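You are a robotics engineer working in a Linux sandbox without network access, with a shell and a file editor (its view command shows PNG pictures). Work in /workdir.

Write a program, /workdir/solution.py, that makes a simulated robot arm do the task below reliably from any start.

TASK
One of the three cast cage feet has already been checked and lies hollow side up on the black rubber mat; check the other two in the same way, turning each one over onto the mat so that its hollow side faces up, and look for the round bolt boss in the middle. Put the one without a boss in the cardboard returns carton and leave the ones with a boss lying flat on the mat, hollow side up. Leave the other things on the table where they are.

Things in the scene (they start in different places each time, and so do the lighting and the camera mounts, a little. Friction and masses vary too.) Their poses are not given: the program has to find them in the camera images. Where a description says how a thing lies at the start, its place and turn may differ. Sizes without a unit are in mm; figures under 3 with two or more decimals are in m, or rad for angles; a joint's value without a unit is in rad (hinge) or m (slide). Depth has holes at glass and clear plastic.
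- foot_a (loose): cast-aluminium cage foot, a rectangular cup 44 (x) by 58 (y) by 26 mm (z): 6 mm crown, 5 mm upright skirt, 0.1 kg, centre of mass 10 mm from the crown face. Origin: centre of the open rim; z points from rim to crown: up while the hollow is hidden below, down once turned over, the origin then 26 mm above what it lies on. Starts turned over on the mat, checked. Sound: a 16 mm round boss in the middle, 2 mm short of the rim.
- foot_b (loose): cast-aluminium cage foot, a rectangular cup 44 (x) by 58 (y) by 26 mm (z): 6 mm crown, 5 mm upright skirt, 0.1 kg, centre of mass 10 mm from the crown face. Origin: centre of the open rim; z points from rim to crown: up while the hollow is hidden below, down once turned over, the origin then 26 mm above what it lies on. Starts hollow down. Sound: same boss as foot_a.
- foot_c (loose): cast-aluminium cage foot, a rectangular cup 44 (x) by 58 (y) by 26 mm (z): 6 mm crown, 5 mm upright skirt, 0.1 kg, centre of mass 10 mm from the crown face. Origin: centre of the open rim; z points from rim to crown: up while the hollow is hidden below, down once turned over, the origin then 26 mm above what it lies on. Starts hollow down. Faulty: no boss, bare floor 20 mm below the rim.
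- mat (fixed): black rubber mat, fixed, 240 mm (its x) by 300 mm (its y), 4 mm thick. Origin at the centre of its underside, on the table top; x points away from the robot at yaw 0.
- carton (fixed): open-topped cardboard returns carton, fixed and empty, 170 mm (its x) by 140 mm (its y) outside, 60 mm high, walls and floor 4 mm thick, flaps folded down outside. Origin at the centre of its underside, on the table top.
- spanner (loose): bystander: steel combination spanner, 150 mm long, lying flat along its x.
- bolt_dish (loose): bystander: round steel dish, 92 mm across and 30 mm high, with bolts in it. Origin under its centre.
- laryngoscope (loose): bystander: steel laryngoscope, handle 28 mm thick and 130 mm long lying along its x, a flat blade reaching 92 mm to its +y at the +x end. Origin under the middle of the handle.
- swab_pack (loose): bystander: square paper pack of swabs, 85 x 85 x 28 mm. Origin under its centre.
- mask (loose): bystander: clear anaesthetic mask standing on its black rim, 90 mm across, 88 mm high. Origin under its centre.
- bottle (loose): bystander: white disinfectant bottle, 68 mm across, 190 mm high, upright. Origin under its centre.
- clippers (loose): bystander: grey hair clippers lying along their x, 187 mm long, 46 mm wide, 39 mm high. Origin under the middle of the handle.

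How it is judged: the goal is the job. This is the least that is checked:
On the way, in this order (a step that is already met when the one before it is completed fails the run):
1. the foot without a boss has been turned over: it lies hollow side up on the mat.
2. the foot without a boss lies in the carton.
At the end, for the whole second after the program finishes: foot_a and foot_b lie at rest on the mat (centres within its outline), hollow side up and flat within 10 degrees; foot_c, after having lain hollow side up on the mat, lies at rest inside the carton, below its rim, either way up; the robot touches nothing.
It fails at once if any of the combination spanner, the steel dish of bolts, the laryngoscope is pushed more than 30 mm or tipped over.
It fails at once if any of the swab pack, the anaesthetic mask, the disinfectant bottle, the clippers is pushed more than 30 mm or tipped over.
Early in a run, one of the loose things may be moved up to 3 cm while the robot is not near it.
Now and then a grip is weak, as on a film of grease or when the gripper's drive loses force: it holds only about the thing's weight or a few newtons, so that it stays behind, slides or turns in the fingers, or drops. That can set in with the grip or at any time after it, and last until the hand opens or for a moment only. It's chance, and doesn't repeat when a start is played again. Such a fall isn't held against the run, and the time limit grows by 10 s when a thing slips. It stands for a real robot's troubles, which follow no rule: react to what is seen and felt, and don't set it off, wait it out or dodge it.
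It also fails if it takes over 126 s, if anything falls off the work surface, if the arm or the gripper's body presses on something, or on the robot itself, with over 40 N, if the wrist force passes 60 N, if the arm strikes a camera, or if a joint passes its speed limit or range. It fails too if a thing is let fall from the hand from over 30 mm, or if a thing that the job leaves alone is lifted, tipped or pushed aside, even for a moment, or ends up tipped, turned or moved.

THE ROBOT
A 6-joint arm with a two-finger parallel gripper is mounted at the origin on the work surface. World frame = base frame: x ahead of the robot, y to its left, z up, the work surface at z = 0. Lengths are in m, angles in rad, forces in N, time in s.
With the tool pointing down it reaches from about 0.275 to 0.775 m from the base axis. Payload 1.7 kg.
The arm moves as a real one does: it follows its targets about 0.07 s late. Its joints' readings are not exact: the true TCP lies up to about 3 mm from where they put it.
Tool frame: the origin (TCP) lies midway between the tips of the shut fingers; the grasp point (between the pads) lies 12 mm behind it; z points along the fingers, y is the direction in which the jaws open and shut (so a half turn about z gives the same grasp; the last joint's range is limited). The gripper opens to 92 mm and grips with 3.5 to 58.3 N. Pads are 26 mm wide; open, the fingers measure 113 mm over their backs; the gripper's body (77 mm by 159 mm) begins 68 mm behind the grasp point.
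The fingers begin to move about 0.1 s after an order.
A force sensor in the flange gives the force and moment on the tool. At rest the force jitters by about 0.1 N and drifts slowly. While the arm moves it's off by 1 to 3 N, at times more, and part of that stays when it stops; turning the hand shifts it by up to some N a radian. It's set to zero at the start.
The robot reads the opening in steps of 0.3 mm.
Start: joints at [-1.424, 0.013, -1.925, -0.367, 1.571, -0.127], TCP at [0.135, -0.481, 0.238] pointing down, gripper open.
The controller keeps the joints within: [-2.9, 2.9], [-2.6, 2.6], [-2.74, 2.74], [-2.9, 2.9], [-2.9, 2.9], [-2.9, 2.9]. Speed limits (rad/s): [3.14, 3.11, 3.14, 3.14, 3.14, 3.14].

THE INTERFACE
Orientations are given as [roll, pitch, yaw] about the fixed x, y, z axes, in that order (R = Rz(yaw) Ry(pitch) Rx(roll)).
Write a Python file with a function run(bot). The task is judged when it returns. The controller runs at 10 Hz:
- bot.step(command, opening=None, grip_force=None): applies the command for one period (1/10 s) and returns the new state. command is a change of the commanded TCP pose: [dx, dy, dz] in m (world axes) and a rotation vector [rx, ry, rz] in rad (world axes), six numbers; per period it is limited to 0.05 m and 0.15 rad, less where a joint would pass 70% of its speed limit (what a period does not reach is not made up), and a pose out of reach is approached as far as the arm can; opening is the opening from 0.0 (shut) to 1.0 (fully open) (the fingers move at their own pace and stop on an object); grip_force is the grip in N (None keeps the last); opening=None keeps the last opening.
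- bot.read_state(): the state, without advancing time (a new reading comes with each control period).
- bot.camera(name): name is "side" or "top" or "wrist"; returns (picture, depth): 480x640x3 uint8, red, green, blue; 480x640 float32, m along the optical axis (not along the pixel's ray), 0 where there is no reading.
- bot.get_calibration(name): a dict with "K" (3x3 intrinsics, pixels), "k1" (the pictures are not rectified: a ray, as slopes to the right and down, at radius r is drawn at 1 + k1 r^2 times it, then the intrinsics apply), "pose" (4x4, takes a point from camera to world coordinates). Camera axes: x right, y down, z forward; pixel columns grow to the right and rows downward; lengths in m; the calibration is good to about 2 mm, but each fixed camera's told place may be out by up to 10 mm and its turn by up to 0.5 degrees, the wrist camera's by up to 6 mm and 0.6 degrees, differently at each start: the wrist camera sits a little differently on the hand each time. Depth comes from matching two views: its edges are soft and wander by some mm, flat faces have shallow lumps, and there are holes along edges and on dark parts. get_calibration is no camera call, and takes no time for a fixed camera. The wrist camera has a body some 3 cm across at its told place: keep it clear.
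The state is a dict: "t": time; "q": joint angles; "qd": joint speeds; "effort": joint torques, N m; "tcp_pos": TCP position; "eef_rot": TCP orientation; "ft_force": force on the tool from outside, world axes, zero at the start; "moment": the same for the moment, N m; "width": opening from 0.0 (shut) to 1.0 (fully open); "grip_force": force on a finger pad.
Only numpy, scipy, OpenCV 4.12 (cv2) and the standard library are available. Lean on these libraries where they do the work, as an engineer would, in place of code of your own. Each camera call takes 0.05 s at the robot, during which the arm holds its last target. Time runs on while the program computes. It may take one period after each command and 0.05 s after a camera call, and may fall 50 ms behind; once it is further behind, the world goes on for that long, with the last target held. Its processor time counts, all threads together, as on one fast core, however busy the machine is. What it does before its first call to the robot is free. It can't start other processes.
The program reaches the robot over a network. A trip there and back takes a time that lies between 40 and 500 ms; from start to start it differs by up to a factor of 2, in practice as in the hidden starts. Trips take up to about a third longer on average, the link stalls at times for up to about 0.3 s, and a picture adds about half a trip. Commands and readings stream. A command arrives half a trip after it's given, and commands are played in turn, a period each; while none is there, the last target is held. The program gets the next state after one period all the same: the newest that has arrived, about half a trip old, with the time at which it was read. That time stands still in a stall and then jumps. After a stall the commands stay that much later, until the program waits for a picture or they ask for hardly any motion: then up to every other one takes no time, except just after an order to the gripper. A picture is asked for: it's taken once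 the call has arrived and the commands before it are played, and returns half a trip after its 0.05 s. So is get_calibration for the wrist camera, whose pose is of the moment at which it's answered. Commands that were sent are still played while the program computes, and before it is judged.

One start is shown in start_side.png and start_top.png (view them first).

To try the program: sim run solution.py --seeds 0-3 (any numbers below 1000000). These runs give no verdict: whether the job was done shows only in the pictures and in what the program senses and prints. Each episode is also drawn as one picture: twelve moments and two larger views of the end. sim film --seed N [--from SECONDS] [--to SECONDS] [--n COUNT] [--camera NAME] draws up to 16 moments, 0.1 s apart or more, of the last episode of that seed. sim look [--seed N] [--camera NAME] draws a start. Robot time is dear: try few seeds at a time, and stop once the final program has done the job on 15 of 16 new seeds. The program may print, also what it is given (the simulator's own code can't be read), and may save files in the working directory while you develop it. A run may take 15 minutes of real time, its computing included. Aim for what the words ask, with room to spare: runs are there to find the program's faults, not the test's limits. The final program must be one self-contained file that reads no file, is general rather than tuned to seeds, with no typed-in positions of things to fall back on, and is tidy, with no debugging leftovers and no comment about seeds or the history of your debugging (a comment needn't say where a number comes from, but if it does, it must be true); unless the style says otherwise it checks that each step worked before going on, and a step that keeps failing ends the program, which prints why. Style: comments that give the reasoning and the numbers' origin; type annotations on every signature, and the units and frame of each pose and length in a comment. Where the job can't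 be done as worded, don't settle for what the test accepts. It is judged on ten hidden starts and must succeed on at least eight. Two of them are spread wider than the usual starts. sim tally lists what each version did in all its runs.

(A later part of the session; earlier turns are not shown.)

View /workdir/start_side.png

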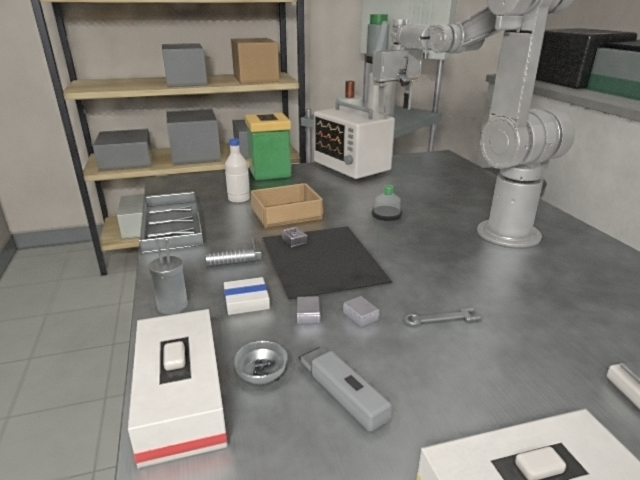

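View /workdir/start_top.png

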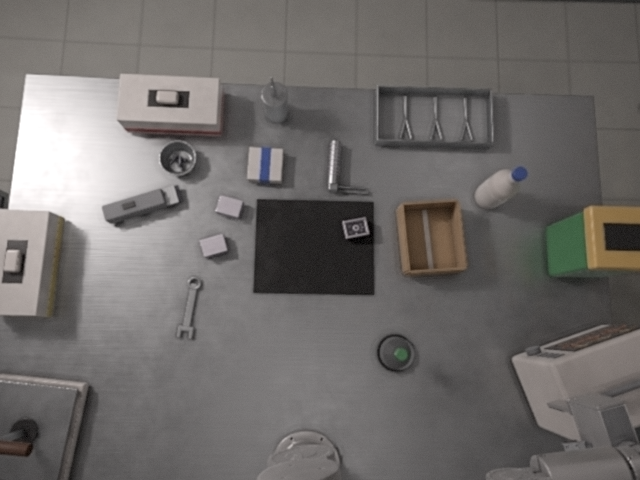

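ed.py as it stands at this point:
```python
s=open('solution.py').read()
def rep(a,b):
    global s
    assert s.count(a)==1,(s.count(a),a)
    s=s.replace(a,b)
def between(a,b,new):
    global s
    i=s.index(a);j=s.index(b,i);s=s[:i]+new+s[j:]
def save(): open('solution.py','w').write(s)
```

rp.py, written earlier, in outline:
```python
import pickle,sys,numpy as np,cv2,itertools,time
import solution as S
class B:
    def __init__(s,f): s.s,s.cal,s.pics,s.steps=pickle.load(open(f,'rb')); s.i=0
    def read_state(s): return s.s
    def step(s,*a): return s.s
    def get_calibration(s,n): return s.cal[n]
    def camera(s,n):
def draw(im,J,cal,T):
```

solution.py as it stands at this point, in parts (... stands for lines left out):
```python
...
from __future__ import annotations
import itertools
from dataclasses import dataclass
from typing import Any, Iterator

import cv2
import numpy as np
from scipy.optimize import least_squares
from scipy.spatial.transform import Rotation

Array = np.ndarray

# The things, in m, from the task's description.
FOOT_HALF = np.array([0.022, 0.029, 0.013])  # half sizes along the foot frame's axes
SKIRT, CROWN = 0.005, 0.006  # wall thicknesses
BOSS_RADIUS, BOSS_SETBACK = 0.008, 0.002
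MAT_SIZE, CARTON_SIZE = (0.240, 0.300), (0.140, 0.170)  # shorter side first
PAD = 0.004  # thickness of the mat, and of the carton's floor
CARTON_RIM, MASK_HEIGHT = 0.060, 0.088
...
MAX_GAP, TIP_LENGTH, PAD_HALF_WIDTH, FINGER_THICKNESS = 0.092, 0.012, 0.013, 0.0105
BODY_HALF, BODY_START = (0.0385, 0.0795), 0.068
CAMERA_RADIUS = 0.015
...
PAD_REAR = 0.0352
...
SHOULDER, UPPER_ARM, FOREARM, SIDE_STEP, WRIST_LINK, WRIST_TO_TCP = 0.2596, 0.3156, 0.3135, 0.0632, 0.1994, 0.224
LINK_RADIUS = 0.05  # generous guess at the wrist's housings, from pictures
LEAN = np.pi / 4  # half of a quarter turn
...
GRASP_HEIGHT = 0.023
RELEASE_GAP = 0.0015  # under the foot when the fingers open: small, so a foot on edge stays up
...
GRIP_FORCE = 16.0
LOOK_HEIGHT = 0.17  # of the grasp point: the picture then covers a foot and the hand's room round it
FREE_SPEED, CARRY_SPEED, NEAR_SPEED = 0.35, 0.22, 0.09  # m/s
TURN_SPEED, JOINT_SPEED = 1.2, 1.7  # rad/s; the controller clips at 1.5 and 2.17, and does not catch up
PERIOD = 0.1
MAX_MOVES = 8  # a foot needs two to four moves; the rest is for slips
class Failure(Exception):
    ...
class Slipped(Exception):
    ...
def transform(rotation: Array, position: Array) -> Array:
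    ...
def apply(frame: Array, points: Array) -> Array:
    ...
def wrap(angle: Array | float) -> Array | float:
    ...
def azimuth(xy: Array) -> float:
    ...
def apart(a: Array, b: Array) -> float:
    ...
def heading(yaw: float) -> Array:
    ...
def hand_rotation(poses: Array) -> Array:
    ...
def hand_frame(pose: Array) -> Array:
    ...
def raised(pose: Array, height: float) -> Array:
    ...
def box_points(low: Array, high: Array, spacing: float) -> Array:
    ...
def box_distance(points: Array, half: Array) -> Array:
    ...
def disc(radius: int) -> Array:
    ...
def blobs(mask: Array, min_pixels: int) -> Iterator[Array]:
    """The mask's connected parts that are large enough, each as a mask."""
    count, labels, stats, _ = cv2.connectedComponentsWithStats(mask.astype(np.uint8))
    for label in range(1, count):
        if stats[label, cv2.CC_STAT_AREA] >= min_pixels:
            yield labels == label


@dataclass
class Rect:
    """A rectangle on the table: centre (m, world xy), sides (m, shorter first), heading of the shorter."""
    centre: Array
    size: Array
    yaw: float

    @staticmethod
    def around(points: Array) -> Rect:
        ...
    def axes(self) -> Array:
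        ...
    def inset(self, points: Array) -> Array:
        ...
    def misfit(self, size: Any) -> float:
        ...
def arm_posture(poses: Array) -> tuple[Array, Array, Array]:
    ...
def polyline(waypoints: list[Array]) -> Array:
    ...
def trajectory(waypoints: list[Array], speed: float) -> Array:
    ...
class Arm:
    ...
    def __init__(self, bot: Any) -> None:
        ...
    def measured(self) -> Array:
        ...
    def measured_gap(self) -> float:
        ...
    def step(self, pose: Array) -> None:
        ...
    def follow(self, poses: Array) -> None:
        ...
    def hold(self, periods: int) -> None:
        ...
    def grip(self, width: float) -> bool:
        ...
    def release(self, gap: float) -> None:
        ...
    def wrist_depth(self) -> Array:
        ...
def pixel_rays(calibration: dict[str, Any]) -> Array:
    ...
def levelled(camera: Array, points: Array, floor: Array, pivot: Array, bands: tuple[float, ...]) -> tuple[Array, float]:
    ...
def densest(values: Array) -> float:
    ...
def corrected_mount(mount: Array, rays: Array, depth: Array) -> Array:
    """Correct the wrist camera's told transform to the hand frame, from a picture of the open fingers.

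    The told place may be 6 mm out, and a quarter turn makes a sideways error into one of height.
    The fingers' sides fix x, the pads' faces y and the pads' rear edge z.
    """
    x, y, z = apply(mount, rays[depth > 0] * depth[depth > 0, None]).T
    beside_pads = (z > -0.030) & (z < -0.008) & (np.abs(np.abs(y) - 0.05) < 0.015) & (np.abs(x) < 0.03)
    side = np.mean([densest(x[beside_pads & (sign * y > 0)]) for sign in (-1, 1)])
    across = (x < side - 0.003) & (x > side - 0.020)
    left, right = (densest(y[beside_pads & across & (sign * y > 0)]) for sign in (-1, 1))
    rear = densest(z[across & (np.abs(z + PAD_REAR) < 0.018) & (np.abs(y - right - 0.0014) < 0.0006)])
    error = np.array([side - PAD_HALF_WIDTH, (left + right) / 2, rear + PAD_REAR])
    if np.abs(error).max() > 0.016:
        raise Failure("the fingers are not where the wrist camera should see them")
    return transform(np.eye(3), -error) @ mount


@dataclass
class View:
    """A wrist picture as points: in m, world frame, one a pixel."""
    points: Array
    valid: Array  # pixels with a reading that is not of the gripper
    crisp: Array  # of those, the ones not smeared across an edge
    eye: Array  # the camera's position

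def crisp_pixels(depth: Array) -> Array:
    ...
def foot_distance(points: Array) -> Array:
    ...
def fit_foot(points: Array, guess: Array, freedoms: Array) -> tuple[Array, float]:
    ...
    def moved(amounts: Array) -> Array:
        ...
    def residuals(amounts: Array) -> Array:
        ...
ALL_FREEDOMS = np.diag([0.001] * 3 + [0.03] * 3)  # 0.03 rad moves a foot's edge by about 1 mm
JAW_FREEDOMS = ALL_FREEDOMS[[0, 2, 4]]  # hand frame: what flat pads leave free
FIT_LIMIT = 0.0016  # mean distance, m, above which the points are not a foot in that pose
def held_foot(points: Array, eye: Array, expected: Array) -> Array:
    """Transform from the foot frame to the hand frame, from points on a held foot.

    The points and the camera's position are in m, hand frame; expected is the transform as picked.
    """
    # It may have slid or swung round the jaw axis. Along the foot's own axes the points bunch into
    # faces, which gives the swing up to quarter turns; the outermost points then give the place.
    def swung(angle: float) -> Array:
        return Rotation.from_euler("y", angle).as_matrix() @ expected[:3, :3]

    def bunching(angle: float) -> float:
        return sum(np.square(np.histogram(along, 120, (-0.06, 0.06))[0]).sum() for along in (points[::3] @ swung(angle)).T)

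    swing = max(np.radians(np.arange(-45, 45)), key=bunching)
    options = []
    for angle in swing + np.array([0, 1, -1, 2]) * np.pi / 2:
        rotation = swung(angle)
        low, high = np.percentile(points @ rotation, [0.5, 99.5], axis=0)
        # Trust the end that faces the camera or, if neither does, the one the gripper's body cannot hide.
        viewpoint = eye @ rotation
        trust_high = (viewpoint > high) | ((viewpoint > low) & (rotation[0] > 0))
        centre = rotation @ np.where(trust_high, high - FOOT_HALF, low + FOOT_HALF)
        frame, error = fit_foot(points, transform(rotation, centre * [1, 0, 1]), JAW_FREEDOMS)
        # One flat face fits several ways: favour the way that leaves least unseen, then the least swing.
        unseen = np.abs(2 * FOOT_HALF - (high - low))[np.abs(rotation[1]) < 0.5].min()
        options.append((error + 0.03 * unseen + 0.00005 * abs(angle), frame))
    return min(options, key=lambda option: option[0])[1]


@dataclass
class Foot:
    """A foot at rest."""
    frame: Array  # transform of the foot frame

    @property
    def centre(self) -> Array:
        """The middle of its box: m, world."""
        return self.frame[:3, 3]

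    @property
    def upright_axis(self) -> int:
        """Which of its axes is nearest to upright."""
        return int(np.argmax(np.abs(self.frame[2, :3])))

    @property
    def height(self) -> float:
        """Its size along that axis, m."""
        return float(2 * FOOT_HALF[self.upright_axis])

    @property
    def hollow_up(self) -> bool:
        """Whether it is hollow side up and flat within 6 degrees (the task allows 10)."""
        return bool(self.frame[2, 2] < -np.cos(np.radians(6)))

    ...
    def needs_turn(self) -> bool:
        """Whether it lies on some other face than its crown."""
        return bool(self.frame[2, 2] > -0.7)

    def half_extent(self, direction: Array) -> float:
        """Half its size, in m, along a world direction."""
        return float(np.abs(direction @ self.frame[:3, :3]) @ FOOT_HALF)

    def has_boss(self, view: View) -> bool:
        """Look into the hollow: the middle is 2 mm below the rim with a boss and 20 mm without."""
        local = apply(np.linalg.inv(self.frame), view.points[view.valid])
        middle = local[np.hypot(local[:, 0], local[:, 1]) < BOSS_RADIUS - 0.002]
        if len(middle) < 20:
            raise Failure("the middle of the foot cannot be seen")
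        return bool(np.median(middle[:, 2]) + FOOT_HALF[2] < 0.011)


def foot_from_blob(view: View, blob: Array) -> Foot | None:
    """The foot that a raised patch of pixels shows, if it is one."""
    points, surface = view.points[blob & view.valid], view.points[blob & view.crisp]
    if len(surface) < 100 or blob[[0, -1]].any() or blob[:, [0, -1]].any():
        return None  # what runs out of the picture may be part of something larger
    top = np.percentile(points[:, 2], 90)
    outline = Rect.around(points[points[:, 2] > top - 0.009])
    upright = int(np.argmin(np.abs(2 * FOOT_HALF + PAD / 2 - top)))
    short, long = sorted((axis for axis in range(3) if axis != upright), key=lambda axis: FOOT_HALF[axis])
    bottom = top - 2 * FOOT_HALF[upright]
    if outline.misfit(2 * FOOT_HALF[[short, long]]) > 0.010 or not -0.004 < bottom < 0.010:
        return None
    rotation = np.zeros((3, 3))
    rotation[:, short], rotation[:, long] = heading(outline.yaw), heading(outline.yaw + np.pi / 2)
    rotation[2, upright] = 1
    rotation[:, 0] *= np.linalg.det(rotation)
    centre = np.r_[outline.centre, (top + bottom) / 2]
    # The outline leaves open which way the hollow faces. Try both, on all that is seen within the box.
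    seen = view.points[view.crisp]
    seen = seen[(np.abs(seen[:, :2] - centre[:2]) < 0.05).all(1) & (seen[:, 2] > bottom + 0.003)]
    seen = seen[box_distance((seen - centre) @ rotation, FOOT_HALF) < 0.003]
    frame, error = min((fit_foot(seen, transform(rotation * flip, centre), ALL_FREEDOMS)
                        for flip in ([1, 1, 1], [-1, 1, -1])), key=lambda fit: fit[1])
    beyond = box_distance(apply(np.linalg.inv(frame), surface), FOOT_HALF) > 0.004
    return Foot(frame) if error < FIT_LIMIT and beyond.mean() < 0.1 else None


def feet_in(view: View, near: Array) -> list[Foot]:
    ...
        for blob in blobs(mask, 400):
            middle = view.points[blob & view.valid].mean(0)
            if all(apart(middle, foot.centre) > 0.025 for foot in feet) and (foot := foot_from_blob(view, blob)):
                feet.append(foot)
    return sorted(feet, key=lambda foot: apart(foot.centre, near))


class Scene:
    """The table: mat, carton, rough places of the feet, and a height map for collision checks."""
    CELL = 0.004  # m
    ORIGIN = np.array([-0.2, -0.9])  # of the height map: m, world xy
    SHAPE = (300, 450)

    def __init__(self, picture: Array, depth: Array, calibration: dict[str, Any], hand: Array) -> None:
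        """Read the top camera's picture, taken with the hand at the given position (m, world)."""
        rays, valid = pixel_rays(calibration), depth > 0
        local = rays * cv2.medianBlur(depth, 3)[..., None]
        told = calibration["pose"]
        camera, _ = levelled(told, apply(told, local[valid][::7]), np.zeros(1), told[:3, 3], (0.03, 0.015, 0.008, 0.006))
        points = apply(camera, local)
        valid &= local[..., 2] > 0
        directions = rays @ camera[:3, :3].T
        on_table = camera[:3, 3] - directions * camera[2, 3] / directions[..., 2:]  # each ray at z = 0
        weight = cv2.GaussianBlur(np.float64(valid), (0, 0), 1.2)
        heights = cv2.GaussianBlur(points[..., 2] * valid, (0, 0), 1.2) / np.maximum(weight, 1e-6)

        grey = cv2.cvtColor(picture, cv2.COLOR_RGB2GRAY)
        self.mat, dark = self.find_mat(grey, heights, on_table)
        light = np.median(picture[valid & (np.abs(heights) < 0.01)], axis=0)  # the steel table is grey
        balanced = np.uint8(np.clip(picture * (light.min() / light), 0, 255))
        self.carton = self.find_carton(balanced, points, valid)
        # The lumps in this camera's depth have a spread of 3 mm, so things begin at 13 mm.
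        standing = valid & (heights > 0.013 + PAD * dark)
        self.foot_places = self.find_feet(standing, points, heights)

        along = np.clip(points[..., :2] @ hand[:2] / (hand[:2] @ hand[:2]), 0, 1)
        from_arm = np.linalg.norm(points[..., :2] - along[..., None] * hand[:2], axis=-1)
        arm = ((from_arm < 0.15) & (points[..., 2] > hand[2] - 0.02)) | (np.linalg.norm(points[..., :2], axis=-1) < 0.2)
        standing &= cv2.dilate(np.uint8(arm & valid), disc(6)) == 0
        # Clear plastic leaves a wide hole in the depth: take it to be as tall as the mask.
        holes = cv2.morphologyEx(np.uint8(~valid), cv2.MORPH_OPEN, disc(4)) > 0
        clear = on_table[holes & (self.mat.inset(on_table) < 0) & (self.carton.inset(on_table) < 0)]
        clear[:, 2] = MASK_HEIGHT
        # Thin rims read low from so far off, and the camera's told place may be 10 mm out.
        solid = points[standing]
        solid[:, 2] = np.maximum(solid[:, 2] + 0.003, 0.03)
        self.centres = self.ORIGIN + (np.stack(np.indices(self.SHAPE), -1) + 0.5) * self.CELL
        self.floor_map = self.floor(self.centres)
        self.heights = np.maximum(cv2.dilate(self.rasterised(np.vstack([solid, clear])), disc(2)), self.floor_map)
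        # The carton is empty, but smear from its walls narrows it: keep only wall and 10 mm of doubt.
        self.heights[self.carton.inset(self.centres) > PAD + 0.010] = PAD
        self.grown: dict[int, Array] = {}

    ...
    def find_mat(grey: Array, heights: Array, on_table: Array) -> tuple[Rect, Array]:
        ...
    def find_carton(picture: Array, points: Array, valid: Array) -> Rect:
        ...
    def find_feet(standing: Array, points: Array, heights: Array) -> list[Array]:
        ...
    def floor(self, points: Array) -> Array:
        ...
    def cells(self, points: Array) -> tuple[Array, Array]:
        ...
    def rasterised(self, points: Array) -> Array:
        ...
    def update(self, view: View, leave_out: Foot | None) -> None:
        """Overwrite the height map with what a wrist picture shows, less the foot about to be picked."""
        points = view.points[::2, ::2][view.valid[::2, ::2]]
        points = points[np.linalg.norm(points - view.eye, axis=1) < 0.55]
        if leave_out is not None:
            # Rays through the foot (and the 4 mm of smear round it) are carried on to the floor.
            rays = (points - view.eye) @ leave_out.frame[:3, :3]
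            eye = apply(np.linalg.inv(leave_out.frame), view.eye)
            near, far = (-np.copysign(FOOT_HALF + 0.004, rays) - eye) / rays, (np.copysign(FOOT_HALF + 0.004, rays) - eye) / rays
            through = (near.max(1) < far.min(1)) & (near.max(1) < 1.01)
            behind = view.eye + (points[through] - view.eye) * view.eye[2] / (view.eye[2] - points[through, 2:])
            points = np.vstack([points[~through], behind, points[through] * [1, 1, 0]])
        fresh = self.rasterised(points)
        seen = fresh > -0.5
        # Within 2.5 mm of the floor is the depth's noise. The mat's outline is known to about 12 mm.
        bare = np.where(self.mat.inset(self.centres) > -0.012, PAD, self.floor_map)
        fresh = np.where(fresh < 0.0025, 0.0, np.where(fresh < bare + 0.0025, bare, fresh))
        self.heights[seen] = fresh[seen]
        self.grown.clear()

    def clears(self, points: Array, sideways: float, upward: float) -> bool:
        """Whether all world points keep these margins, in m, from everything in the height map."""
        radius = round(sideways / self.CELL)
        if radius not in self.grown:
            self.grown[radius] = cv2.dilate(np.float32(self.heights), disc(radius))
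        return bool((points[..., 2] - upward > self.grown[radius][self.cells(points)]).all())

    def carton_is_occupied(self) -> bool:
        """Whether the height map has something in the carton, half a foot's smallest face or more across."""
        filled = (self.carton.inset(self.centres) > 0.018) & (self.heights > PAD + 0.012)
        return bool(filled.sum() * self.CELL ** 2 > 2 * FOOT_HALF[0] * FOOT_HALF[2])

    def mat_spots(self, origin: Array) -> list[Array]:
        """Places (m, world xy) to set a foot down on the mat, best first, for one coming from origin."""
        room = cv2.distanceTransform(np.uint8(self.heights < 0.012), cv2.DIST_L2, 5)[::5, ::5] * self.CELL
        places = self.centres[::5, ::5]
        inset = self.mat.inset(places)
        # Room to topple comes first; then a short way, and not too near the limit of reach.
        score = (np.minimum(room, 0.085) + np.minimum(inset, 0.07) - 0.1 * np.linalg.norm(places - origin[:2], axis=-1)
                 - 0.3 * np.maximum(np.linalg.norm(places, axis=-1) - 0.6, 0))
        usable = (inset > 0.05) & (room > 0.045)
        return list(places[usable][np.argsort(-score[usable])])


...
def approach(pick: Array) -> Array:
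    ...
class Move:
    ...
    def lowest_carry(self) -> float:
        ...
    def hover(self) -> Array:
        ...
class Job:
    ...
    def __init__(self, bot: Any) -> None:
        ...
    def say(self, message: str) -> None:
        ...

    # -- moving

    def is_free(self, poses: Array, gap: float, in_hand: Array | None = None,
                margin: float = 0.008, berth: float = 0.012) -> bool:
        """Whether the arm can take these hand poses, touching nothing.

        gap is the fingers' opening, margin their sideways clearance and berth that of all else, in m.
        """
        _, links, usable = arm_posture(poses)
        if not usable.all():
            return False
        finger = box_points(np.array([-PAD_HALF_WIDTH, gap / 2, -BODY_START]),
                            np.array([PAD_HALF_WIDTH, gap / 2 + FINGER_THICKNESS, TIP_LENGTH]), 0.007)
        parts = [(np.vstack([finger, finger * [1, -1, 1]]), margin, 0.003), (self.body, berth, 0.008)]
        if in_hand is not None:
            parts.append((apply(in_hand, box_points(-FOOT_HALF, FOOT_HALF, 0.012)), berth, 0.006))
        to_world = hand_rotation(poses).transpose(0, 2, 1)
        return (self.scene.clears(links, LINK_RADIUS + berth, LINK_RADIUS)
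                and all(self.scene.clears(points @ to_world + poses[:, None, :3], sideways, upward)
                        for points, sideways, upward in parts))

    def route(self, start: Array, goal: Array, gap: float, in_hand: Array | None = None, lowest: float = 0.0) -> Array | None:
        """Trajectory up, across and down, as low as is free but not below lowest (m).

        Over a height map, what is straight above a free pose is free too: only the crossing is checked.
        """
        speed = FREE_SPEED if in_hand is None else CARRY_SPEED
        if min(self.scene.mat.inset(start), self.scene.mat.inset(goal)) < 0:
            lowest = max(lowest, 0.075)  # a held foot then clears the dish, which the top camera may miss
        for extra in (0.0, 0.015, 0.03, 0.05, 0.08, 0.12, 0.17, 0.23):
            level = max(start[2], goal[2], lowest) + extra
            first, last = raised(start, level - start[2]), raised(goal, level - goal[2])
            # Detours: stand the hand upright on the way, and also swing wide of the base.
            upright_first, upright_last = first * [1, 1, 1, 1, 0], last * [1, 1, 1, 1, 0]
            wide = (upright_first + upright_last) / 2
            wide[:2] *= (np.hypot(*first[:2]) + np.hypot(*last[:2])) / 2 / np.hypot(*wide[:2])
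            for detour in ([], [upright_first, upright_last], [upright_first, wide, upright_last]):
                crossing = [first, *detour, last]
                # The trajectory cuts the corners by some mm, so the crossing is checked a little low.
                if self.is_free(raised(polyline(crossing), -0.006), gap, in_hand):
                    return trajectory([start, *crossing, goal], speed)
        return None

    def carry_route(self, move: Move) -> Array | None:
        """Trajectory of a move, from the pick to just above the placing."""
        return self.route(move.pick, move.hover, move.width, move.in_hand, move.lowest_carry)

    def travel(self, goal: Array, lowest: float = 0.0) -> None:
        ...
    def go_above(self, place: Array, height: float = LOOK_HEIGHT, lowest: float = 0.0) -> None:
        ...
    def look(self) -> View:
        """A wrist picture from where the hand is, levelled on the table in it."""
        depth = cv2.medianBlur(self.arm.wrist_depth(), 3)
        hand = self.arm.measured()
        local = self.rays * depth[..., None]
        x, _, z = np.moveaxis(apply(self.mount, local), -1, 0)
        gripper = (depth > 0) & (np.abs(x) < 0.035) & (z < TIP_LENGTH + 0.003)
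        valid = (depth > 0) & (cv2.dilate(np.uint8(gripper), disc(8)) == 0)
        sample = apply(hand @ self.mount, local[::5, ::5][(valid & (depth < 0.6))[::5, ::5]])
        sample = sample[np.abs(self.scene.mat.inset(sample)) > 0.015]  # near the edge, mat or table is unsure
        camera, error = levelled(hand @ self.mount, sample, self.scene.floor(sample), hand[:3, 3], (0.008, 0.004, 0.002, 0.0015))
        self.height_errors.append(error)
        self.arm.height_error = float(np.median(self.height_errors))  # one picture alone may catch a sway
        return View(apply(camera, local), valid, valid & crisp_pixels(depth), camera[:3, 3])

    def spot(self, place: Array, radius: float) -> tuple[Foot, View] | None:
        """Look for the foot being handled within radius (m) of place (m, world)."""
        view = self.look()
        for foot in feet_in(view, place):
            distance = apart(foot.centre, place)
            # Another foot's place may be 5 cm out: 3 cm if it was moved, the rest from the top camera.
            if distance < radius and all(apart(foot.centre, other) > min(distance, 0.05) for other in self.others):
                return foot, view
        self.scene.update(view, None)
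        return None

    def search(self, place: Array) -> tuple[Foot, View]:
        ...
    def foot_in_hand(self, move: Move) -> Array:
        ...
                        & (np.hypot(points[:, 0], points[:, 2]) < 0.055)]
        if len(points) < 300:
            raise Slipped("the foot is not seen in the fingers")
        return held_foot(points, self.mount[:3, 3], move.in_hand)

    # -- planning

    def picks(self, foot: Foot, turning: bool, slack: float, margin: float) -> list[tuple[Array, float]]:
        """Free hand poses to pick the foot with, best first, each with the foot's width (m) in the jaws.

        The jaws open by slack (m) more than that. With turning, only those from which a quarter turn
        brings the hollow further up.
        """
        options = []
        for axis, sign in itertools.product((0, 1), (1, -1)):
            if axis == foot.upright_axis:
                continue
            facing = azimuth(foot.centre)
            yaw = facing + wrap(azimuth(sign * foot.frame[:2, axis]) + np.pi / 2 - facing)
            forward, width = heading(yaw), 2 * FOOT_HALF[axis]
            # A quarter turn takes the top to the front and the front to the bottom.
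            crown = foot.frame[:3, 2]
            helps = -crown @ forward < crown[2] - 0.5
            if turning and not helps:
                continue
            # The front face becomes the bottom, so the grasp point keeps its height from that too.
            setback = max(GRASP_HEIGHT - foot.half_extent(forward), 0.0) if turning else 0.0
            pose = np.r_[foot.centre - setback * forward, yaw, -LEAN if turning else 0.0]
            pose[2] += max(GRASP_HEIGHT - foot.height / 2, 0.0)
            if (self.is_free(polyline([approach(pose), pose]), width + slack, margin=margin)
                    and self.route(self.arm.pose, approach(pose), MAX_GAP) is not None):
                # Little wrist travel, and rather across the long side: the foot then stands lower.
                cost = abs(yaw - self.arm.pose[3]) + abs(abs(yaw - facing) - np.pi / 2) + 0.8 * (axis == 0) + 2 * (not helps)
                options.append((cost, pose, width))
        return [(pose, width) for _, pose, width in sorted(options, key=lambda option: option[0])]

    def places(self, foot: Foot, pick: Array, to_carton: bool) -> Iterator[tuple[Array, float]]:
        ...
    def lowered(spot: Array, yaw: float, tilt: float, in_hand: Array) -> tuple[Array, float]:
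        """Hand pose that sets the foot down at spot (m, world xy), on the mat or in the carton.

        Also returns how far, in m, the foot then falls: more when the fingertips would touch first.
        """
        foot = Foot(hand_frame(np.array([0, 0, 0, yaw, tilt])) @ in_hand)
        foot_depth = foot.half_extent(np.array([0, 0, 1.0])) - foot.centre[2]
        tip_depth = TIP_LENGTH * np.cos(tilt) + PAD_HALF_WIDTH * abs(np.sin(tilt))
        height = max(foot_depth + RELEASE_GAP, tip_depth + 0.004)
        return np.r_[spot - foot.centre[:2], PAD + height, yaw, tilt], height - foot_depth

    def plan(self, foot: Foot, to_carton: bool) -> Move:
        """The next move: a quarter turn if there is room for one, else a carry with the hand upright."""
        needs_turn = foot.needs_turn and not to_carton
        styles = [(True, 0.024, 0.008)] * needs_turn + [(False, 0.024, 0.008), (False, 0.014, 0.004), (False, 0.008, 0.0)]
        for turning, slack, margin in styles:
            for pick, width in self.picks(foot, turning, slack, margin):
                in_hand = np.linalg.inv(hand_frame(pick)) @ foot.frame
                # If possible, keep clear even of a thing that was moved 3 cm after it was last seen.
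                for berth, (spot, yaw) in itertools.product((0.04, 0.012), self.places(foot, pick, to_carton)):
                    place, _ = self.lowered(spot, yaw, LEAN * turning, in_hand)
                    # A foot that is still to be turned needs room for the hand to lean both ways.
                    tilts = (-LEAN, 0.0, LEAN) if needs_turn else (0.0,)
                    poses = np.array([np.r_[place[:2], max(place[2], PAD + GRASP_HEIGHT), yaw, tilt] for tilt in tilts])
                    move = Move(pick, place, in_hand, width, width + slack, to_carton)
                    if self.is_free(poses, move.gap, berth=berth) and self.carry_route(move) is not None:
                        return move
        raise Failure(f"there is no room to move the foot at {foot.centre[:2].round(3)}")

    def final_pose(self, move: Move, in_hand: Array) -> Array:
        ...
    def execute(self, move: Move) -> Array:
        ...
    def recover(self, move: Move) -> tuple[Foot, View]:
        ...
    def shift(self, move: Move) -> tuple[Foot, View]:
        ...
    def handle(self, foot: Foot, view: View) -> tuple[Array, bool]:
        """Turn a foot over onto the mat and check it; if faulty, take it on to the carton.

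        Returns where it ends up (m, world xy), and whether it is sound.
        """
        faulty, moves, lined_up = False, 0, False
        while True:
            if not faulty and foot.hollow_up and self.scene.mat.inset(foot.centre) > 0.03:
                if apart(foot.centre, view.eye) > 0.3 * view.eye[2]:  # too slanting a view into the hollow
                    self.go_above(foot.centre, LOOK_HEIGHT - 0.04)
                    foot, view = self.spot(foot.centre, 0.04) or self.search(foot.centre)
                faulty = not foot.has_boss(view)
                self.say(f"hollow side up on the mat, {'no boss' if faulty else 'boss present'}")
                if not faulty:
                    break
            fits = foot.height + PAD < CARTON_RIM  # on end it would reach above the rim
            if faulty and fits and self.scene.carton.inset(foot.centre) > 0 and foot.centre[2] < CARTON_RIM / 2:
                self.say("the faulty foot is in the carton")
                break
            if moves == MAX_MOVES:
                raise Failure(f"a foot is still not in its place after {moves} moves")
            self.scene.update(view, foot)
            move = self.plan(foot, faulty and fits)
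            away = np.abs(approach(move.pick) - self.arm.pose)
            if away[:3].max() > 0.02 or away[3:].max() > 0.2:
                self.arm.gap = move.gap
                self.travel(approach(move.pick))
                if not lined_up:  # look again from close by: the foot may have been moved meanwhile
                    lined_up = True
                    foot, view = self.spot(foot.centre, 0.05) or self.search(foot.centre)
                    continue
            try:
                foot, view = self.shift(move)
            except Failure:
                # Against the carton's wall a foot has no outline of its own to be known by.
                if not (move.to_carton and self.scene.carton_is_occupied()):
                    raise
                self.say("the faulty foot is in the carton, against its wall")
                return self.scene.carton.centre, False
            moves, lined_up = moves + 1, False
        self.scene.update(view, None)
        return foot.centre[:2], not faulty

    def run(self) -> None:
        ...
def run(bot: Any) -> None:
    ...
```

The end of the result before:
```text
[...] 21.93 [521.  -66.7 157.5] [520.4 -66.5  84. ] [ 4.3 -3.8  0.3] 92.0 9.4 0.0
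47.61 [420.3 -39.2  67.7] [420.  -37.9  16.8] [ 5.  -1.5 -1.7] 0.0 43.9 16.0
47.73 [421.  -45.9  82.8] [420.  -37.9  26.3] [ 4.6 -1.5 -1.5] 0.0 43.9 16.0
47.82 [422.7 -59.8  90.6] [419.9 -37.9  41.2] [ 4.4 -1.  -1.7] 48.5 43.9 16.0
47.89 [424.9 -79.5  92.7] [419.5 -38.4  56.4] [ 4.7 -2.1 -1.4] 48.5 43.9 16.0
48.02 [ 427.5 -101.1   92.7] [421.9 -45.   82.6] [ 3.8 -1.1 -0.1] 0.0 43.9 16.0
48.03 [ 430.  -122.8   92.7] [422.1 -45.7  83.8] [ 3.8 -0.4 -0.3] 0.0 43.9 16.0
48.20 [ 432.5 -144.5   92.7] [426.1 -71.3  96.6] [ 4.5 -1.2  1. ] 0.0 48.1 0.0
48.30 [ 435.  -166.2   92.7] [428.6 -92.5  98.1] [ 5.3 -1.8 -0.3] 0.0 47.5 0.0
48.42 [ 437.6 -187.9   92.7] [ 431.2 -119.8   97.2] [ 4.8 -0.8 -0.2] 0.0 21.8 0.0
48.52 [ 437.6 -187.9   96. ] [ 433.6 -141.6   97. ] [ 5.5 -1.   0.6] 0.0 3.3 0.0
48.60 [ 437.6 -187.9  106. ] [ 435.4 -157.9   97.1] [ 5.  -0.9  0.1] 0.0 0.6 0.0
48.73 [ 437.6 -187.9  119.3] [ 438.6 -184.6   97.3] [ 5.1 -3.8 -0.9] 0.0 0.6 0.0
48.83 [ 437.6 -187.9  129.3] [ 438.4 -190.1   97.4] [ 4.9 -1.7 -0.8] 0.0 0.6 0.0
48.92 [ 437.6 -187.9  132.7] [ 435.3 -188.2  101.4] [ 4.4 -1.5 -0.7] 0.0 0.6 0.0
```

```bash
cd /workdir; cp solution.py old.py; python3 - <<'E'
from ed import *
import ed
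between("def foot_from_blob","class Scene",'''def resting_guess(view: View, blob: Array) -> Array | None:
    """Rough transform of a foot lying level on its own, if a raised blob of pixels has that outline."""
    points = view.points[blob & view.valid]
    top = np.percentile(points[:, 2], 90)
    outline = Rect.around(points[points[:, 2] > top - 0.009])
    upright = int(np.argmin(np.abs(2 * FOOT_HALF + PAD / 2 - top)))
    bottom = top - 2 * FOOT_HALF[upright]
    if outline.misfit(np.sort(2 * np.delete(FOOT_HALF, upright))) > 0.010 or not -0.004 < bottom < 0.010:
        return None
    return transform(foot_axes(upright, heading(outline.yaw), UP), np.r_[outline.centre, (top + bottom) / 2])


def face_guesses(points: Array) -> Iterator[Array]:
    """Rough transforms of a foot at any slant that has these points (m, world) as one of its flat faces."""
    middle = points.mean(0)
    basis = np.linalg.svd(points - middle, full_matrices=False)[2]
    normal = basis[2] * np.sign(basis[2, 2])
    outline = Rect.around((points - middle) @ basis.T)
    middle, short = middle + outline.centre @ basis[:2], outline.axes()[0] @ basis[:2]
    # Each outer face and the hollow's floor: axis, sides, and height above the foot's middle (m).
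    faces = [(axis, np.sort(2 * np.delete(FOOT_HALF, axis)), FOOT_HALF[axis]) for axis in range(3)]
    faces.append((2, 2 * (FOOT_HALF[:2] - SKIRT), CROWN - FOOT_HALF[2]))
    for axis, size, height in faces:
        if outline.misfit(size - 0.005) < 0.008:  # smear takes some 2.5 mm off each edge
            yield transform(foot_axes(axis, short, normal), middle - height * normal)


def foot_axes(upright: int, short: Array, normal: Array) -> Array:
    """Rotation of a foot with that axis along normal, and the shorter other one along short (world)."""
    shorter, longer = sorted((axis for axis in range(3) if axis != upright), key=lambda axis: FOOT_HALF[axis])
    rotation = np.zeros((3, 3))
    rotation[:, upright], rotation[:, shorter], rotation[:, longer] = normal, short, np.cross(normal, short)
    rotation[:, 0] *= np.linalg.det(rotation)
    return rotation


def confirmed(view: View, guess: Array) -> tuple[Foot, Array] | None:
    """The foot near a rough transform and the points on it (m, world), if the picture bears it out."""
    around = view.points[view.crisp]
    around = around[(np.abs(around - guess[:3, 3]) < 0.06).all(1)]
    around = around[around[:, 2] > Foot(guess).bottom + 0.003]

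    def within(frame: Array, margin: float) -> Array:
        return box_distance(apply(np.linalg.inv(frame), around), FOOT_HALF) < margin

    if within(guess, 0.003).sum() < 100:
        return None
    # An outline leaves open which way the hollow faces: try both.
    frame, error = min((fit_foot(around[within(guess, 0.003)], guess * flip, ALL_FREEDOMS)
                        for flip in ([1, 1, 1, 1], [-1, 1, -1, 1])), key=lambda fit: fit[1])
    foot, on_foot = Foot(frame), within(frame, 0.004)
    # Where the top goes on past the foot's edges, this is part of something larger.
    upward = frame[:3, foot.upright_axis] * np.sign(frame[2, foot.upright_axis])
    beyond = within(frame, 0.012) & ~on_foot & (np.abs((around - foot.centre) @ upward - foot.height / 2) < 0.003)
    return (foot, around[on_foot]) if error < FIT_LIMIT and beyond.sum() < 0.15 * on_foot.sum() else None


def feet_in(view: View, near: Array, scene: Scene | None = None) -> list[Foot]:
    """The feet in a picture, those nearest a world position (m) first.

    Given the scene, also those that have fallen against or onto something. They are known by one
    face only, so they count only where nothing stood at the start.
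    """
    feet: list[Foot] = []
    # 18 mm is above the spanner and a hollow's floor, and below any foot's top.
    tall = cv2.morphologyEx(np.uint8(view.valid & (view.points[..., 2] > 0.018)), cv2.MORPH_CLOSE, disc(2))
    for blob in blobs(tall, 400):
        guess = None if (blob & view.fringe).any() else resting_guess(view, blob)
        if guess is not None and (found := confirmed(view, guess)):
            feet.append(found[0])
    if scene is not None:
        smooth = cv2.GaussianBlur(view.points, (0, 0), 1.0)
        normals = np.cross(np.gradient(smooth, axis=0), np.gradient(smooth, axis=1))
        facing_up = np.abs(normals[..., 2]) > 0.7 * np.linalg.norm(normals, axis=-1)
        for face in blobs(cv2.erode(np.uint8(view.crisp & facing_up & (view.points[..., 2] > 0.003)), disc(1)), 400):
            if (face & view.fringe).any():
                continue
            for guess in face_guesses(view.points[face]):
                if all(np.linalg.norm(guess[:3, 3] - foot.centre) > 0.02 for foot in feet):
                    if (found := confirmed(view, guess)) and scene.is_new(found[1]):
                        feet.append(found[0])
    return sorted(feet, key=lambda foot: apart(foot.centre, near))


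''')
rep("Array = np.ndarray\n","Array = np.ndarray\nUP = np.array([0.0, 0.0, 1.0])\n")
rep("foot.half_extent(np.array([0, 0, 1.0])) - foot.centre[2]","-foot.bottom")
rep('''    @property
    def hollow_up''','''    @property
    def bottom(self) -> float:
        """Height of its lowest corner: m, world."""
        return self.centre[2] - self.half_extent(UP)

    @property
    def piled(self) -> bool:
        """Whether it is propped up on something, by 5 mm more than the mat would."""
        return bool(self.centre[2] - self.height / 2 > PAD + 0.005)

    @property
    def hollow_up''')
rep('''    eye: Array  # the camera's position
''','''    fringe: Array  # pixels by the gripper or the picture's edge: what reaches them may be cut off
    eye: Array  # the camera's position
''')
rep('''        return View(apply(camera, local), valid, valid & crisp_pixels(depth), camera[:3, 3])
''','''        fringe = cv2.dilate(hidden, disc(3), borderValue=1) > 0
        return View(apply(camera, local), valid, valid & crisp_pixels(depth), fringe, camera[:3, 3])
''')
rep('''        valid = (depth > 0) & (cv2.dilate(np.uint8(gripper), disc(8)) == 0)
''','''        hidden = cv2.dilate(np.uint8(gripper), disc(8))  # with the smear round it
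        valid = (depth > 0) & (hidden == 0)
''')
between('''        for foot in feet_in(view, place):
            distance''','''        self.scene.update(view, None)
        return None''','''        feet = feet_in(view, place, self.scene if self.slips else None)
        for other in self.others:
            # Another foot's place may be 5 cm out: 3 cm if it was moved, the rest from the top camera.
            nearest = min((foot for foot in feet if not foot.piled), key=lambda foot: apart(foot.centre, other), default=None)
            if nearest and apart(nearest.centre, other) < min(apart(nearest.centre, place), 0.05):
                feet = [foot for foot in feet if foot is not nearest]
        if feet and apart(feet[0].centre, place) < radius:
            return feet[0], view
''')
rep('''        self.grown: dict''','''        self.first_heights = self.heights.copy()
        self.grown: dict''')
rep('''    def carton_is_occupied''','''    def is_new(self, points: Array) -> bool:
        """Whether a good part of these world points stand clear above what was there at the start."""
        return bool((points[:, 2] > self.first_heights[self.cells(points)] + 0.005).mean() > 0.25)

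    def room(self) -> Array:
        """Each cell's distance, in m, from the nearest thing standing on the table or the mat."""
        return cv2.distanceTransform(np.uint8(self.heights < PAD + 0.0015), cv2.DIST_L2, 5) * self.CELL

    def barest_way(self, start: Array, goal: Array) -> Array:
        """The hand pose to carry a foot by, between two others, so that it would fall on bare ground."""
        room, across = self.room(), np.r_[heading(azimuth(goal - start) + np.pi / 2), 0, 0]

        def risk(via: Array) -> float:
            track = polyline([pose * [1, 1, 0, 0, 0] for pose in (start, via, goal)])
            track = track[self.carton.inset(track) < -0.06]  # the carton's wall has to be crossed anyway
            # A foot reaches 3 cm from its track, and may tumble as far again.
            close = np.clip((0.06 - room[self.cells(track)]) / 0.03, 0, 1)
            return close.sum() + 20 * (apart(start, via) + apart(via, goal))

        offsets = np.array([0, 0.25, -0.25, 0.5, -0.5, 0.75, -0.75, 1, -1]) * min(0.15, 0.5 * apart(start, goal))
        return min((start + share * (goal - start) + offset * across
                    for offset in offsets for share in (0.5, 0.3, 0.7)), key=risk)

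    def carton_is_occupied''')
rep("room = cv2.distanceTransform(np.uint8(self.heights < 0.012), cv2.DIST_L2, 5)[::5, ::5] * self.CELL\n        places = self.centres[::5, ::5]","room, places = self.room()[::5, ::5], self.centres[::5, ::5]")
rep('''            for detour in ([], [upright_first, upright_last], [upright_first, wide, upright_last]):
''','''            detours = [[], [upright_first, upright_last], [upright_first, wide, upright_last]]
            for detour in detours if via is None else [[raised(via, level - via[2])]]:
''')
rep('''    def route(self, start: Array, goal: Array, gap: float, in_hand: Array | None = None, lowest: float = 0.0) -> Array | None:
        """Trajectory up, across and down, as low as is free but not below lowest (m).
''','''    def route(self, start: Array, goal: Array, gap: float, in_hand: Array | None = None,
              lowest: float = 0.0, via: Array | None = None) -> Array | None:
        """Trajectory between hand poses: up, across (over via, if given) and down, or None if there is none.

        It crosses as low as is free, but not below lowest (m). gap and in_hand are as for is_free.
''')
rep('''        return self.route(move.pick, move.hover, move.width, move.in_hand, move.lowest_carry)
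''','''        for via in (self.scene.barest_way(move.pick, move.hover), None):
            path = self.route(move.pick, move.hover, move.width, move.in_hand, move.lowest_carry, via)
            if path is not None:
                return path
        return None
''')
rep('''        gap is the fingers' opening, margin their sideways clearance and berth that of all else, in m.
''','''        gap is the fingers' opening, margin their sideways clearance and berth that of all else, in m.
        in_hand is the transform from a held foot to the hand frame.
''')
rep("def picks(self, foot: Foot, turning: bool, slack: float, margin: float)","def picks(self, foot: Foot, turning: bool, slack: float, margin: float, lift: float)")
rep('''        The jaws open by slack (m) more than that. With turning, only those from which a quarter turn
        brings the hollow further up.
''','''        The jaws open by slack more than that, clear other things by margin and grip higher than usual
        by lift (all m). With turning, only poses from which a quarter turn brings the hollow further up.
''')
rep('''            if axis == foot.upright_axis:
''','''            if abs(foot.frame[2, axis]) > 0.5:  # closing pads square up a foot that slants by less
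''')
rep("pose[2] += max(GRASP_HEIGHT - foot.height / 2, 0.0)","pose[2] += max(GRASP_HEIGHT - foot.height / 2, 0.0) + lift")
rep("cost = abs(yaw - self.arm.pose[3]) + abs(abs(yaw - facing) - np.pi / 2) + 0.8 * (axis == 0) + 2 * (not helps)",
"""cost = abs(yaw - self.arm.pose[3]) + abs(abs(yaw - facing) - np.pi / 2) + 0.8 * (axis == 0)
                cost += 2 * (not helps and foot.needs_turn) + 10 * abs(foot.frame[2, axis])""")
between('''        styles = [(True''','''                # If possible''','''        # From roomy to tight; the last two grip high, over something that the foot leans on.
        styles = [(False, 0.024, 0.008, 0.0), (False, 0.014, 0.004, 0.0), (False, 0.014, 0.004, 0.006),
                  (False, 0.010, 0.0, 0.011)]
        if needs_turn and not foot.piled:
            styles.insert(0, (True, 0.024, 0.008, 0.0))
        for turning, slack, margin, lift in styles:
            for pick, width in self.picks(foot, turning, slack, margin, lift):
                in_hand = squared_up(np.linalg.inv(hand_frame(pick)) @ foot.frame)
''')
rep('''@dataclass
class Move''','''def squared_up(in_hand: Array) -> Array:
    """A transform from foot to hand frame as it will be once the pads lie flat on the foot."""
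    jaw_axis = in_hand[:3, np.argmax(np.abs(in_hand[1, :3]))]
    turn = Rotation.align_vectors([0, np.sign(jaw_axis[1]), 0], jaw_axis)[0].as_matrix()
    return transform(turn @ in_hand[:3, :3], in_hand[:3, 3])


@dataclass
class Move''')
rep("if not faulty and foot.hollow_up and self.scene","if not faulty and foot.hollow_up and not foot.piled and self.scene")
save()
E
cat > t3.py <<'E'
from rp import *
import old,glob
for f in sorted(glob.glob('d/r*.pkl')):
    b=B(f);J=S.Job(b);T=0
    while b.i<len(b.pics):
        p=b.pics[b.i];v=J.look()
        if p[3]['grip_force']>1: continue
        c=J.arm.measured()[:3,3];A=old.feet_in(v,c);N=S.feet_in(v,c);t=time.time();M=S.feet_in(v,c,J.scene);T=max(T,time.time()-t)
        for a in A:
            if not any(S.apart(a.centre,n.centre)<.003 and a.frame[:3,2]@n.frame[:3,2]>.9 for n in N): print(f,b.i-1,'lost',a.centre,a.height,'dist %.3f'%S.apart(a.centre,c),[n.frame[:3,2] for n in N if S.apart(a.centre,n.centre)<.02])
        for m in M:
            if not any(S.apart(a.centre,m.centre)<.003 for a in A): print(f,b.i-1,'NEW',m.centre,m.height,m.frame[:3,2],m.piled)
    print(f,'maxT %.2f'%T)
E
python3 t3.py
```

```text
d/r2851983.pkl 13 lost [ 0.5999 -0.2275  0.0171] 0.026 dist 0.111 []
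d/r2851983.pkl 14 NEW [ 0.5064 -0.157  -0.0187] 0.058 [-0.9792  0.203  -0.0026] False
d/r2851983.pkl 18 lost [ 0.6071 -0.2197  0.0153] 0.026 dist 0.148 []
d/r2851983.pkl maxT 0.38
d/r2894076.pkl 2 lost [0.4546 0.093  0.0127] 0.026 dist 0.123 []
d/r2894076.pkl maxT 0.37
d/r2912840.pkl maxT 0.23
d/r3014378.pkl 2 lost [0.4107 0.3221 0.0129] 0.026 dist 0.164 []
d/r3014378.pkl 8 NEW [ 0.5813  0.0033 -0.0188] 0.058 [-0.0126 -0.9999 -0.0033] False
d/r3014378.pkl 17 lost [ 0.5436 -0.0049  0.0177] 0.026 dist 0.118 []
d/r3014378.pkl maxT 0.19
d/r3043436.pkl 8 NEW [ 0.5219 -0.0203 -0.0187] 0.058 [ 0.0546  0.9985 -0.0049] False
d/r3043436.pkl 17 lost [ 0.498  -0.3736  0.0168] 0.026 dist 0.147 []
d/r3043436.pkl 17 NEW [ 0.4987 -0.381  -0.0187] 0.058 [ 0.1447  0.9889 -0.0328] False
d/r3043436.pkl maxT 0.26
d/r3043828.pkl 9 NEW [ 0.5314 -0.1568  0.0073] 0.058 [0.997  0.0776 0.0079] False
d/r3043828.pkl 9 NEW [ 0.5326 -0.1551  0.0433] 0.026 [ 0.0126  0.0154 -0.9998] True
d/r3043828.pkl 10 NEW [ 0.5302 -0.1597  0.0431] 0.026 [ 0.0033 -0.011  -0.9999] True
d/r3043828.pkl 10 NEW [ 0.5345 -0.1567  0.0074] 0.058 [0.9915 0.1296 0.0108] False
d/r3043828.pkl 11 lost [ 0.5669 -0.4061  0.0296] 0.058 dist 0.164 []
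d/r3043828.pkl 11 NEW [ 0.5299 -0.1591  0.0433] 0.026 [ 0.0134 -0.003  -0.9999] True
d/r3043828.pkl 11 NEW [ 0.5277 -0.1563  0.0074] 0.058 [-0.9938 -0.1115  0.0034] False
d/r3043828.pkl maxT 0.21
d/r3118607.pkl 20 lost [ 0.5491 -0.2095  0.0169] 0.026 dist 0.102 []
d/r3118607.pkl 21 lost [ 0.4915 -0.3809  0.0172] 0.026 dist 0.147 []
d/r3118607.pkl 21 NEW [ 0.49   -0.3881 -0.0186] 0.058 [ 0.9918  0.1281 -0.0055] False
d/r3118607.pkl maxT 0.40
d/r3169079.pkl 13 lost [ 0.5991 -0.294   0.017 ] 0.026 dist 0.100 []
d/r3169079.pkl 17 lost [ 0.5186 -0.4511  0.0169] 0.026 dist 0.148 []
d/r3169079.pkl maxT 0.32
d/r3233490.pkl 11 lost [ 0.5013 -0.0216  0.017 ] 0.026 dist 0.105 []
d/r3233490.pkl 12 lost [0.5057 0.0097 0.0155] 0.026 dist 0.107 []
d/r3233490.pkl 14 lost [ 0.5012 -0.0196  0.0169] 0.026 dist 0.098 []
d/r3233490.pkl 15 NEW [ 0.4641 -0.1997  0.0304] 0.058 [ 0.9826 -0.063   0.1747] False
d/r3233490.pkl 17 lost [ 0.4625 -0.2034  0.0312] 0.058 dist 0.083 []
d/r3233490.pkl 17 lost [ 0.467  -0.4213  0.0298] 0.058 dist 0.181 []
d/r3233490.pkl maxT 0.20
d/r3268357.pkl 2 lost [0.4291 0.2631 0.0129] 0.026 dist 0.073 []
d/r3268357.pkl 3 NEW [0.709  0.2702 0.0166] 0.026 [-0.1364  0.1637 -0.977 ] False
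d/r3268357.pkl maxT 0.19
d/r3285945.pkl 3 lost [0.4794 0.3382 0.0129] 0.026 dist 0.167 []
d/r3285945.pkl 11 lost [ 0.5212 -0.0538  0.017 ] 0.026 dist 0.104 []
d/r3285945.pkl 13 lost [ 0.5217 -0.0552  0.0171] 0.026 dist 0.094 []
d/r3285945.pkl 14 lost [ 0.532  -0.0463  0.0165] 0.026 dist 0.114 []
d/r3285945.pkl maxT 0.29
```

```bash
cd /workdir; python3 - <<'E'
from ed import *
import ed
rep('''    def has_boss''','''    def meets(self, eye: Array, points: Array, margin: float) -> Array:
        """Which rays, from eye to each point (m, world), enter its box grown by margin (m)."""
        start, rays = apply(np.linalg.inv(self.frame), eye), (points - eye) @ self.frame[:3, :3]
        half = np.copysign(FOOT_HALF + margin, rays)
        enters, leaves = ((-half - start) / rays).max(1), ((half - start) / rays).min(1)
        return (enters < leaves) & (enters < 1.02)

    def has_boss''')
between("            rays = (points - view.eye) @ leave_out","            behind =","            through = leave_out.meets(view.eye, points, 0.004)\n")
between("    # Where the top goes on","def feet_in",'''    # Wherever the foot would be in sight it must be what is seen, and its top must end at its edges.
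    sighted = nearby[foot.meets(view.eye, nearby, -0.002)]
    agreeing = np.abs(foot_distance(apply(np.linalg.inv(frame), sighted))) < 0.0015
    upward = frame[:3, foot.upright_axis] * np.sign(frame[2, foot.upright_axis])
    beyond = within(frame, 0.012) & ~on_foot & (np.abs((around - foot.centre) @ upward - foot.height / 2) < 0.003)
    DBG.append((round(error*1e3,2),round(agreeing.mean(),2),round(beyond.sum()/on_foot.sum(),2),on_foot.sum(),foot))
    if agreeing.sum() < 0.75 * len(sighted) or beyond.sum() > 0.15 * on_foot.sum() or foot.bottom < -0.004:
        return None
    return foot, around[on_foot]

DBG=[]
''')
rep('''    around = view.points[view.crisp]
    around = around[(np.abs(around - guess[:3, 3]) < 0.06).all(1)]
    around = around[around[:, 2] > Foot(guess).bottom + 0.003]
''','''    nearby = view.points[view.crisp]
    nearby = nearby[(np.abs(nearby - guess[:3, 3]) < 0.07).all(1)]
    around = nearby[nearby[:, 2] > max(Foot(guess).bottom, 0.0) + 0.003]  # without the floor
''')
between("            for guess in face_guesses","    return sorted(feet",'''            fits = [confirmed(view, guess) for guess in face_guesses(view.points[face])]
            foot, points = max(filter(None, fits), key=lambda fit: len(fit[1]), default=(None, None))
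            if foot and scene.is_new(points) and all(np.linalg.norm(foot.centre - known.centre) > 0.02 for known in feet):
                feet.append(foot)
''')
save()
E
cat > t4.py <<'E'
from rp import *
import glob
P=[]
for f in sorted(glob.glob('d/r*.pkl')):
    b=B(f);J=S.Job(b)
    while b.i<len(b.pics):
        p=b.pics[b.i];v=J.look()
        if p[3]['grip_force']>1: continue
        c=J.arm.measured()[:3,3];S.DBG.clear();N=S.feet_in(v,c);P+=[d[:4] for d in S.DBG];n=len(S.DBG)
        for d in S.DBG:
            if d[1]<.88: print('prim',f,b.i-1,d[:4],d[4].centre,d[4].height)
        M=S.feet_in(v,c,J.scene)
        for d in S.DBG[2*n:]:
            if not any(S.apart(a.centre,d[4].centre)<.012 for a in N) and d[1]>.6 and d[4].bottom>-.004: print(f,b.i-1,[float(x) for x in d[:4]],d[4].centre,d[4].height,d[4].frame[:3,2].round(2),any(m is d[4] for m in M))
        for m in M:
            if not any(np.allclose(m.centre,a.centre) for a in N) and any(S.apart(a.centre,m.centre)<.012 for a in N): print('DUP',f,b.i-1,m.centre)
print(np.percentile(P,[0,5,50,95,100],axis=0))
E
python3 t4.py
```

```text
prim d/r2851983.pkl 10 (0.97, np.float64(0.74), np.float64(0.0), np.int64(4288)) [0.5378 0.0349 0.0191] 0.026
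prim d/r2851983.pkl 10 (0.91, np.float64(0.81), np.float64(0.0), np.int64(2786)) [ 0.5223 -0.0571  0.0171] 0.026
d/r2851983.pkl 10 [0.32, 0.99, 0.0, 4368.0] [0.5359 0.0336 0.0163] 0.026 [0.   0.12 0.99] True
prim d/r2851983.pkl 11 (1.05, np.float64(0.7), np.float64(0.0), np.int64(7436)) [0.534  0.0366 0.0197] 0.026
d/r2851983.pkl 11 [0.45, 1.0, 0.0, 7989.0] [0.5356 0.0357 0.0162] 0.026 [0.01 0.11 0.99] True
prim d/r2851983.pkl 14 (0.85, np.float64(0.83), np.float64(0.0), np.int64(3087)) [ 0.5993 -0.2276  0.0169] 0.026
d/r2894076.pkl 5 [1.08, 0.63, 0.0, 2211.0] [0.5745 0.3377 0.0284] 0.026 [ 0.01  0.02 -1.  ] False
d/r2894076.pkl 14 [0.97, 0.64, 0.0, 2140.0] [0.5753 0.3385 0.0285] 0.026 [-0.02  0.03 -1.  ] False
prim d/r2912840.pkl 17 (0.77, np.float64(0.85), np.float64(0.0), np.int64(3572)) [ 0.4804 -0.1155  0.0171] 0.026
d/r3043436.pkl 14 [0.77, 0.61, 0.0, 3623.0] [0.5584 0.0341 0.0109] 0.026 [-0. -0. -1.] False
d/r3043828.pkl 9 [0.66, 0.89, 0.0, 4185.0] [ 0.5326 -0.1551  0.0433] 0.026 [ 0.01  0.02 -1.  ] True
d/r3043828.pkl 10 [0.72, 0.91, 0.0, 4968.0] [ 0.5302 -0.1597  0.0431] 0.026 [ 0.   -0.01 -1.  ] True
d/r3043828.pkl 11 [0.64, 0.89, 0.0, 4408.0] [ 0.5299 -0.1591  0.0433] 0.026 [ 0.01 -0.   -1.  ] True
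d/r3118607.pkl 3 [0.58, 0.79, 0.0, 1578.0] [0.6614 0.3545 0.0289] 0.026 [ 0.02  0.04 -1.  ] False
d/r3118607.pkl 14 [0.79, 0.86, 0.0, 5890.0] [ 0.5118 -0.0724  0.011 ] 0.026 [ 0.    0.02 -1.  ] False
d/r3169079.pkl 8 [0.67, 0.62, 0.0, 4254.0] [0.669  0.4104 0.029 ] 0.026 [-0.01  0.02 -1.  ] False
d/r3169079.pkl 11 [0.62, 0.74, 0.0, 3685.0] [ 0.582  -0.1944  0.0107] 0.026 [ 0.  0. -1.] False
d/r3233490.pkl 14 [0.52, 0.95, 0.0, 6605.0] [ 0.501  -0.0197  0.0168] 0.026 [-0.  0. -1.] True
prim d/r3233490.pkl 15 (1.14, np.float64(0.63), np.float64(0.0), np.int64(2187)) [ 0.4641 -0.1997  0.0304] 0.058
d/r3233490.pkl 15 [0.61, 0.93, 0.0, 3612.0] [ 0.4774 -0.2002  0.0344] 0.058 [-0.75  0.03 -0.66] True
d/r3285945.pkl 3 [0.34, 1.0, 0.0, 4616.0] [0.4782 0.3368 0.0129] 0.026 [ 0. -0.  1.] False
d/r3285945.pkl 3 [0.84, 0.62, 0.0, 3284.0] [0.6402 0.3616 0.0291] 0.026 [-0.01  0.04 -1.  ] False
prim d/r3285945.pkl 7 (0.81, np.float64(0.85), np.float64(0.0), np.int64(2850)) [ 0.5238 -0.0584  0.0175] 0.026
prim d/r3285945.pkl 7 (0.86, np.float64(0.81), np.float64(0.0), np.int64(2578)) [ 0.4642 -0.2041  0.017 ] 0.026
d/r3285945.pkl 11 [0.61, 0.64, 0.05, 3095.0] [ 0.5804 -0.0665  0.0109] 0.026 [-0.   -0.01 -1.  ] False
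prim d/r3285945.pkl 15 (0.74, np.float64(0.86), np.float64(0.0), np.int64(3611)) [ 0.5213 -0.0538  0.0172] 0.026
prim d/r3285945.pkl 15 (0.87, np.float64(0.81), np.float64(0.0), np.int64(2630)) [ 0.4639 -0.2044  0.0172] 0.026
prim d/r3285945.pkl 19 (0.77, np.float64(0.86), np.float64(0.0), np.int64(3466)) [ 0.5213 -0.056   0.0172] 0.026
[[   0.25      0.63      0.     2187.    ]
 [   0.2885    0.847     0.     3051.45  ]
 [   0.375     0.985     0.     5119.    ]
 [   0.816     1.        0.     7961.    ]
 [   1.14      1.        0.     8458.    ]]
```

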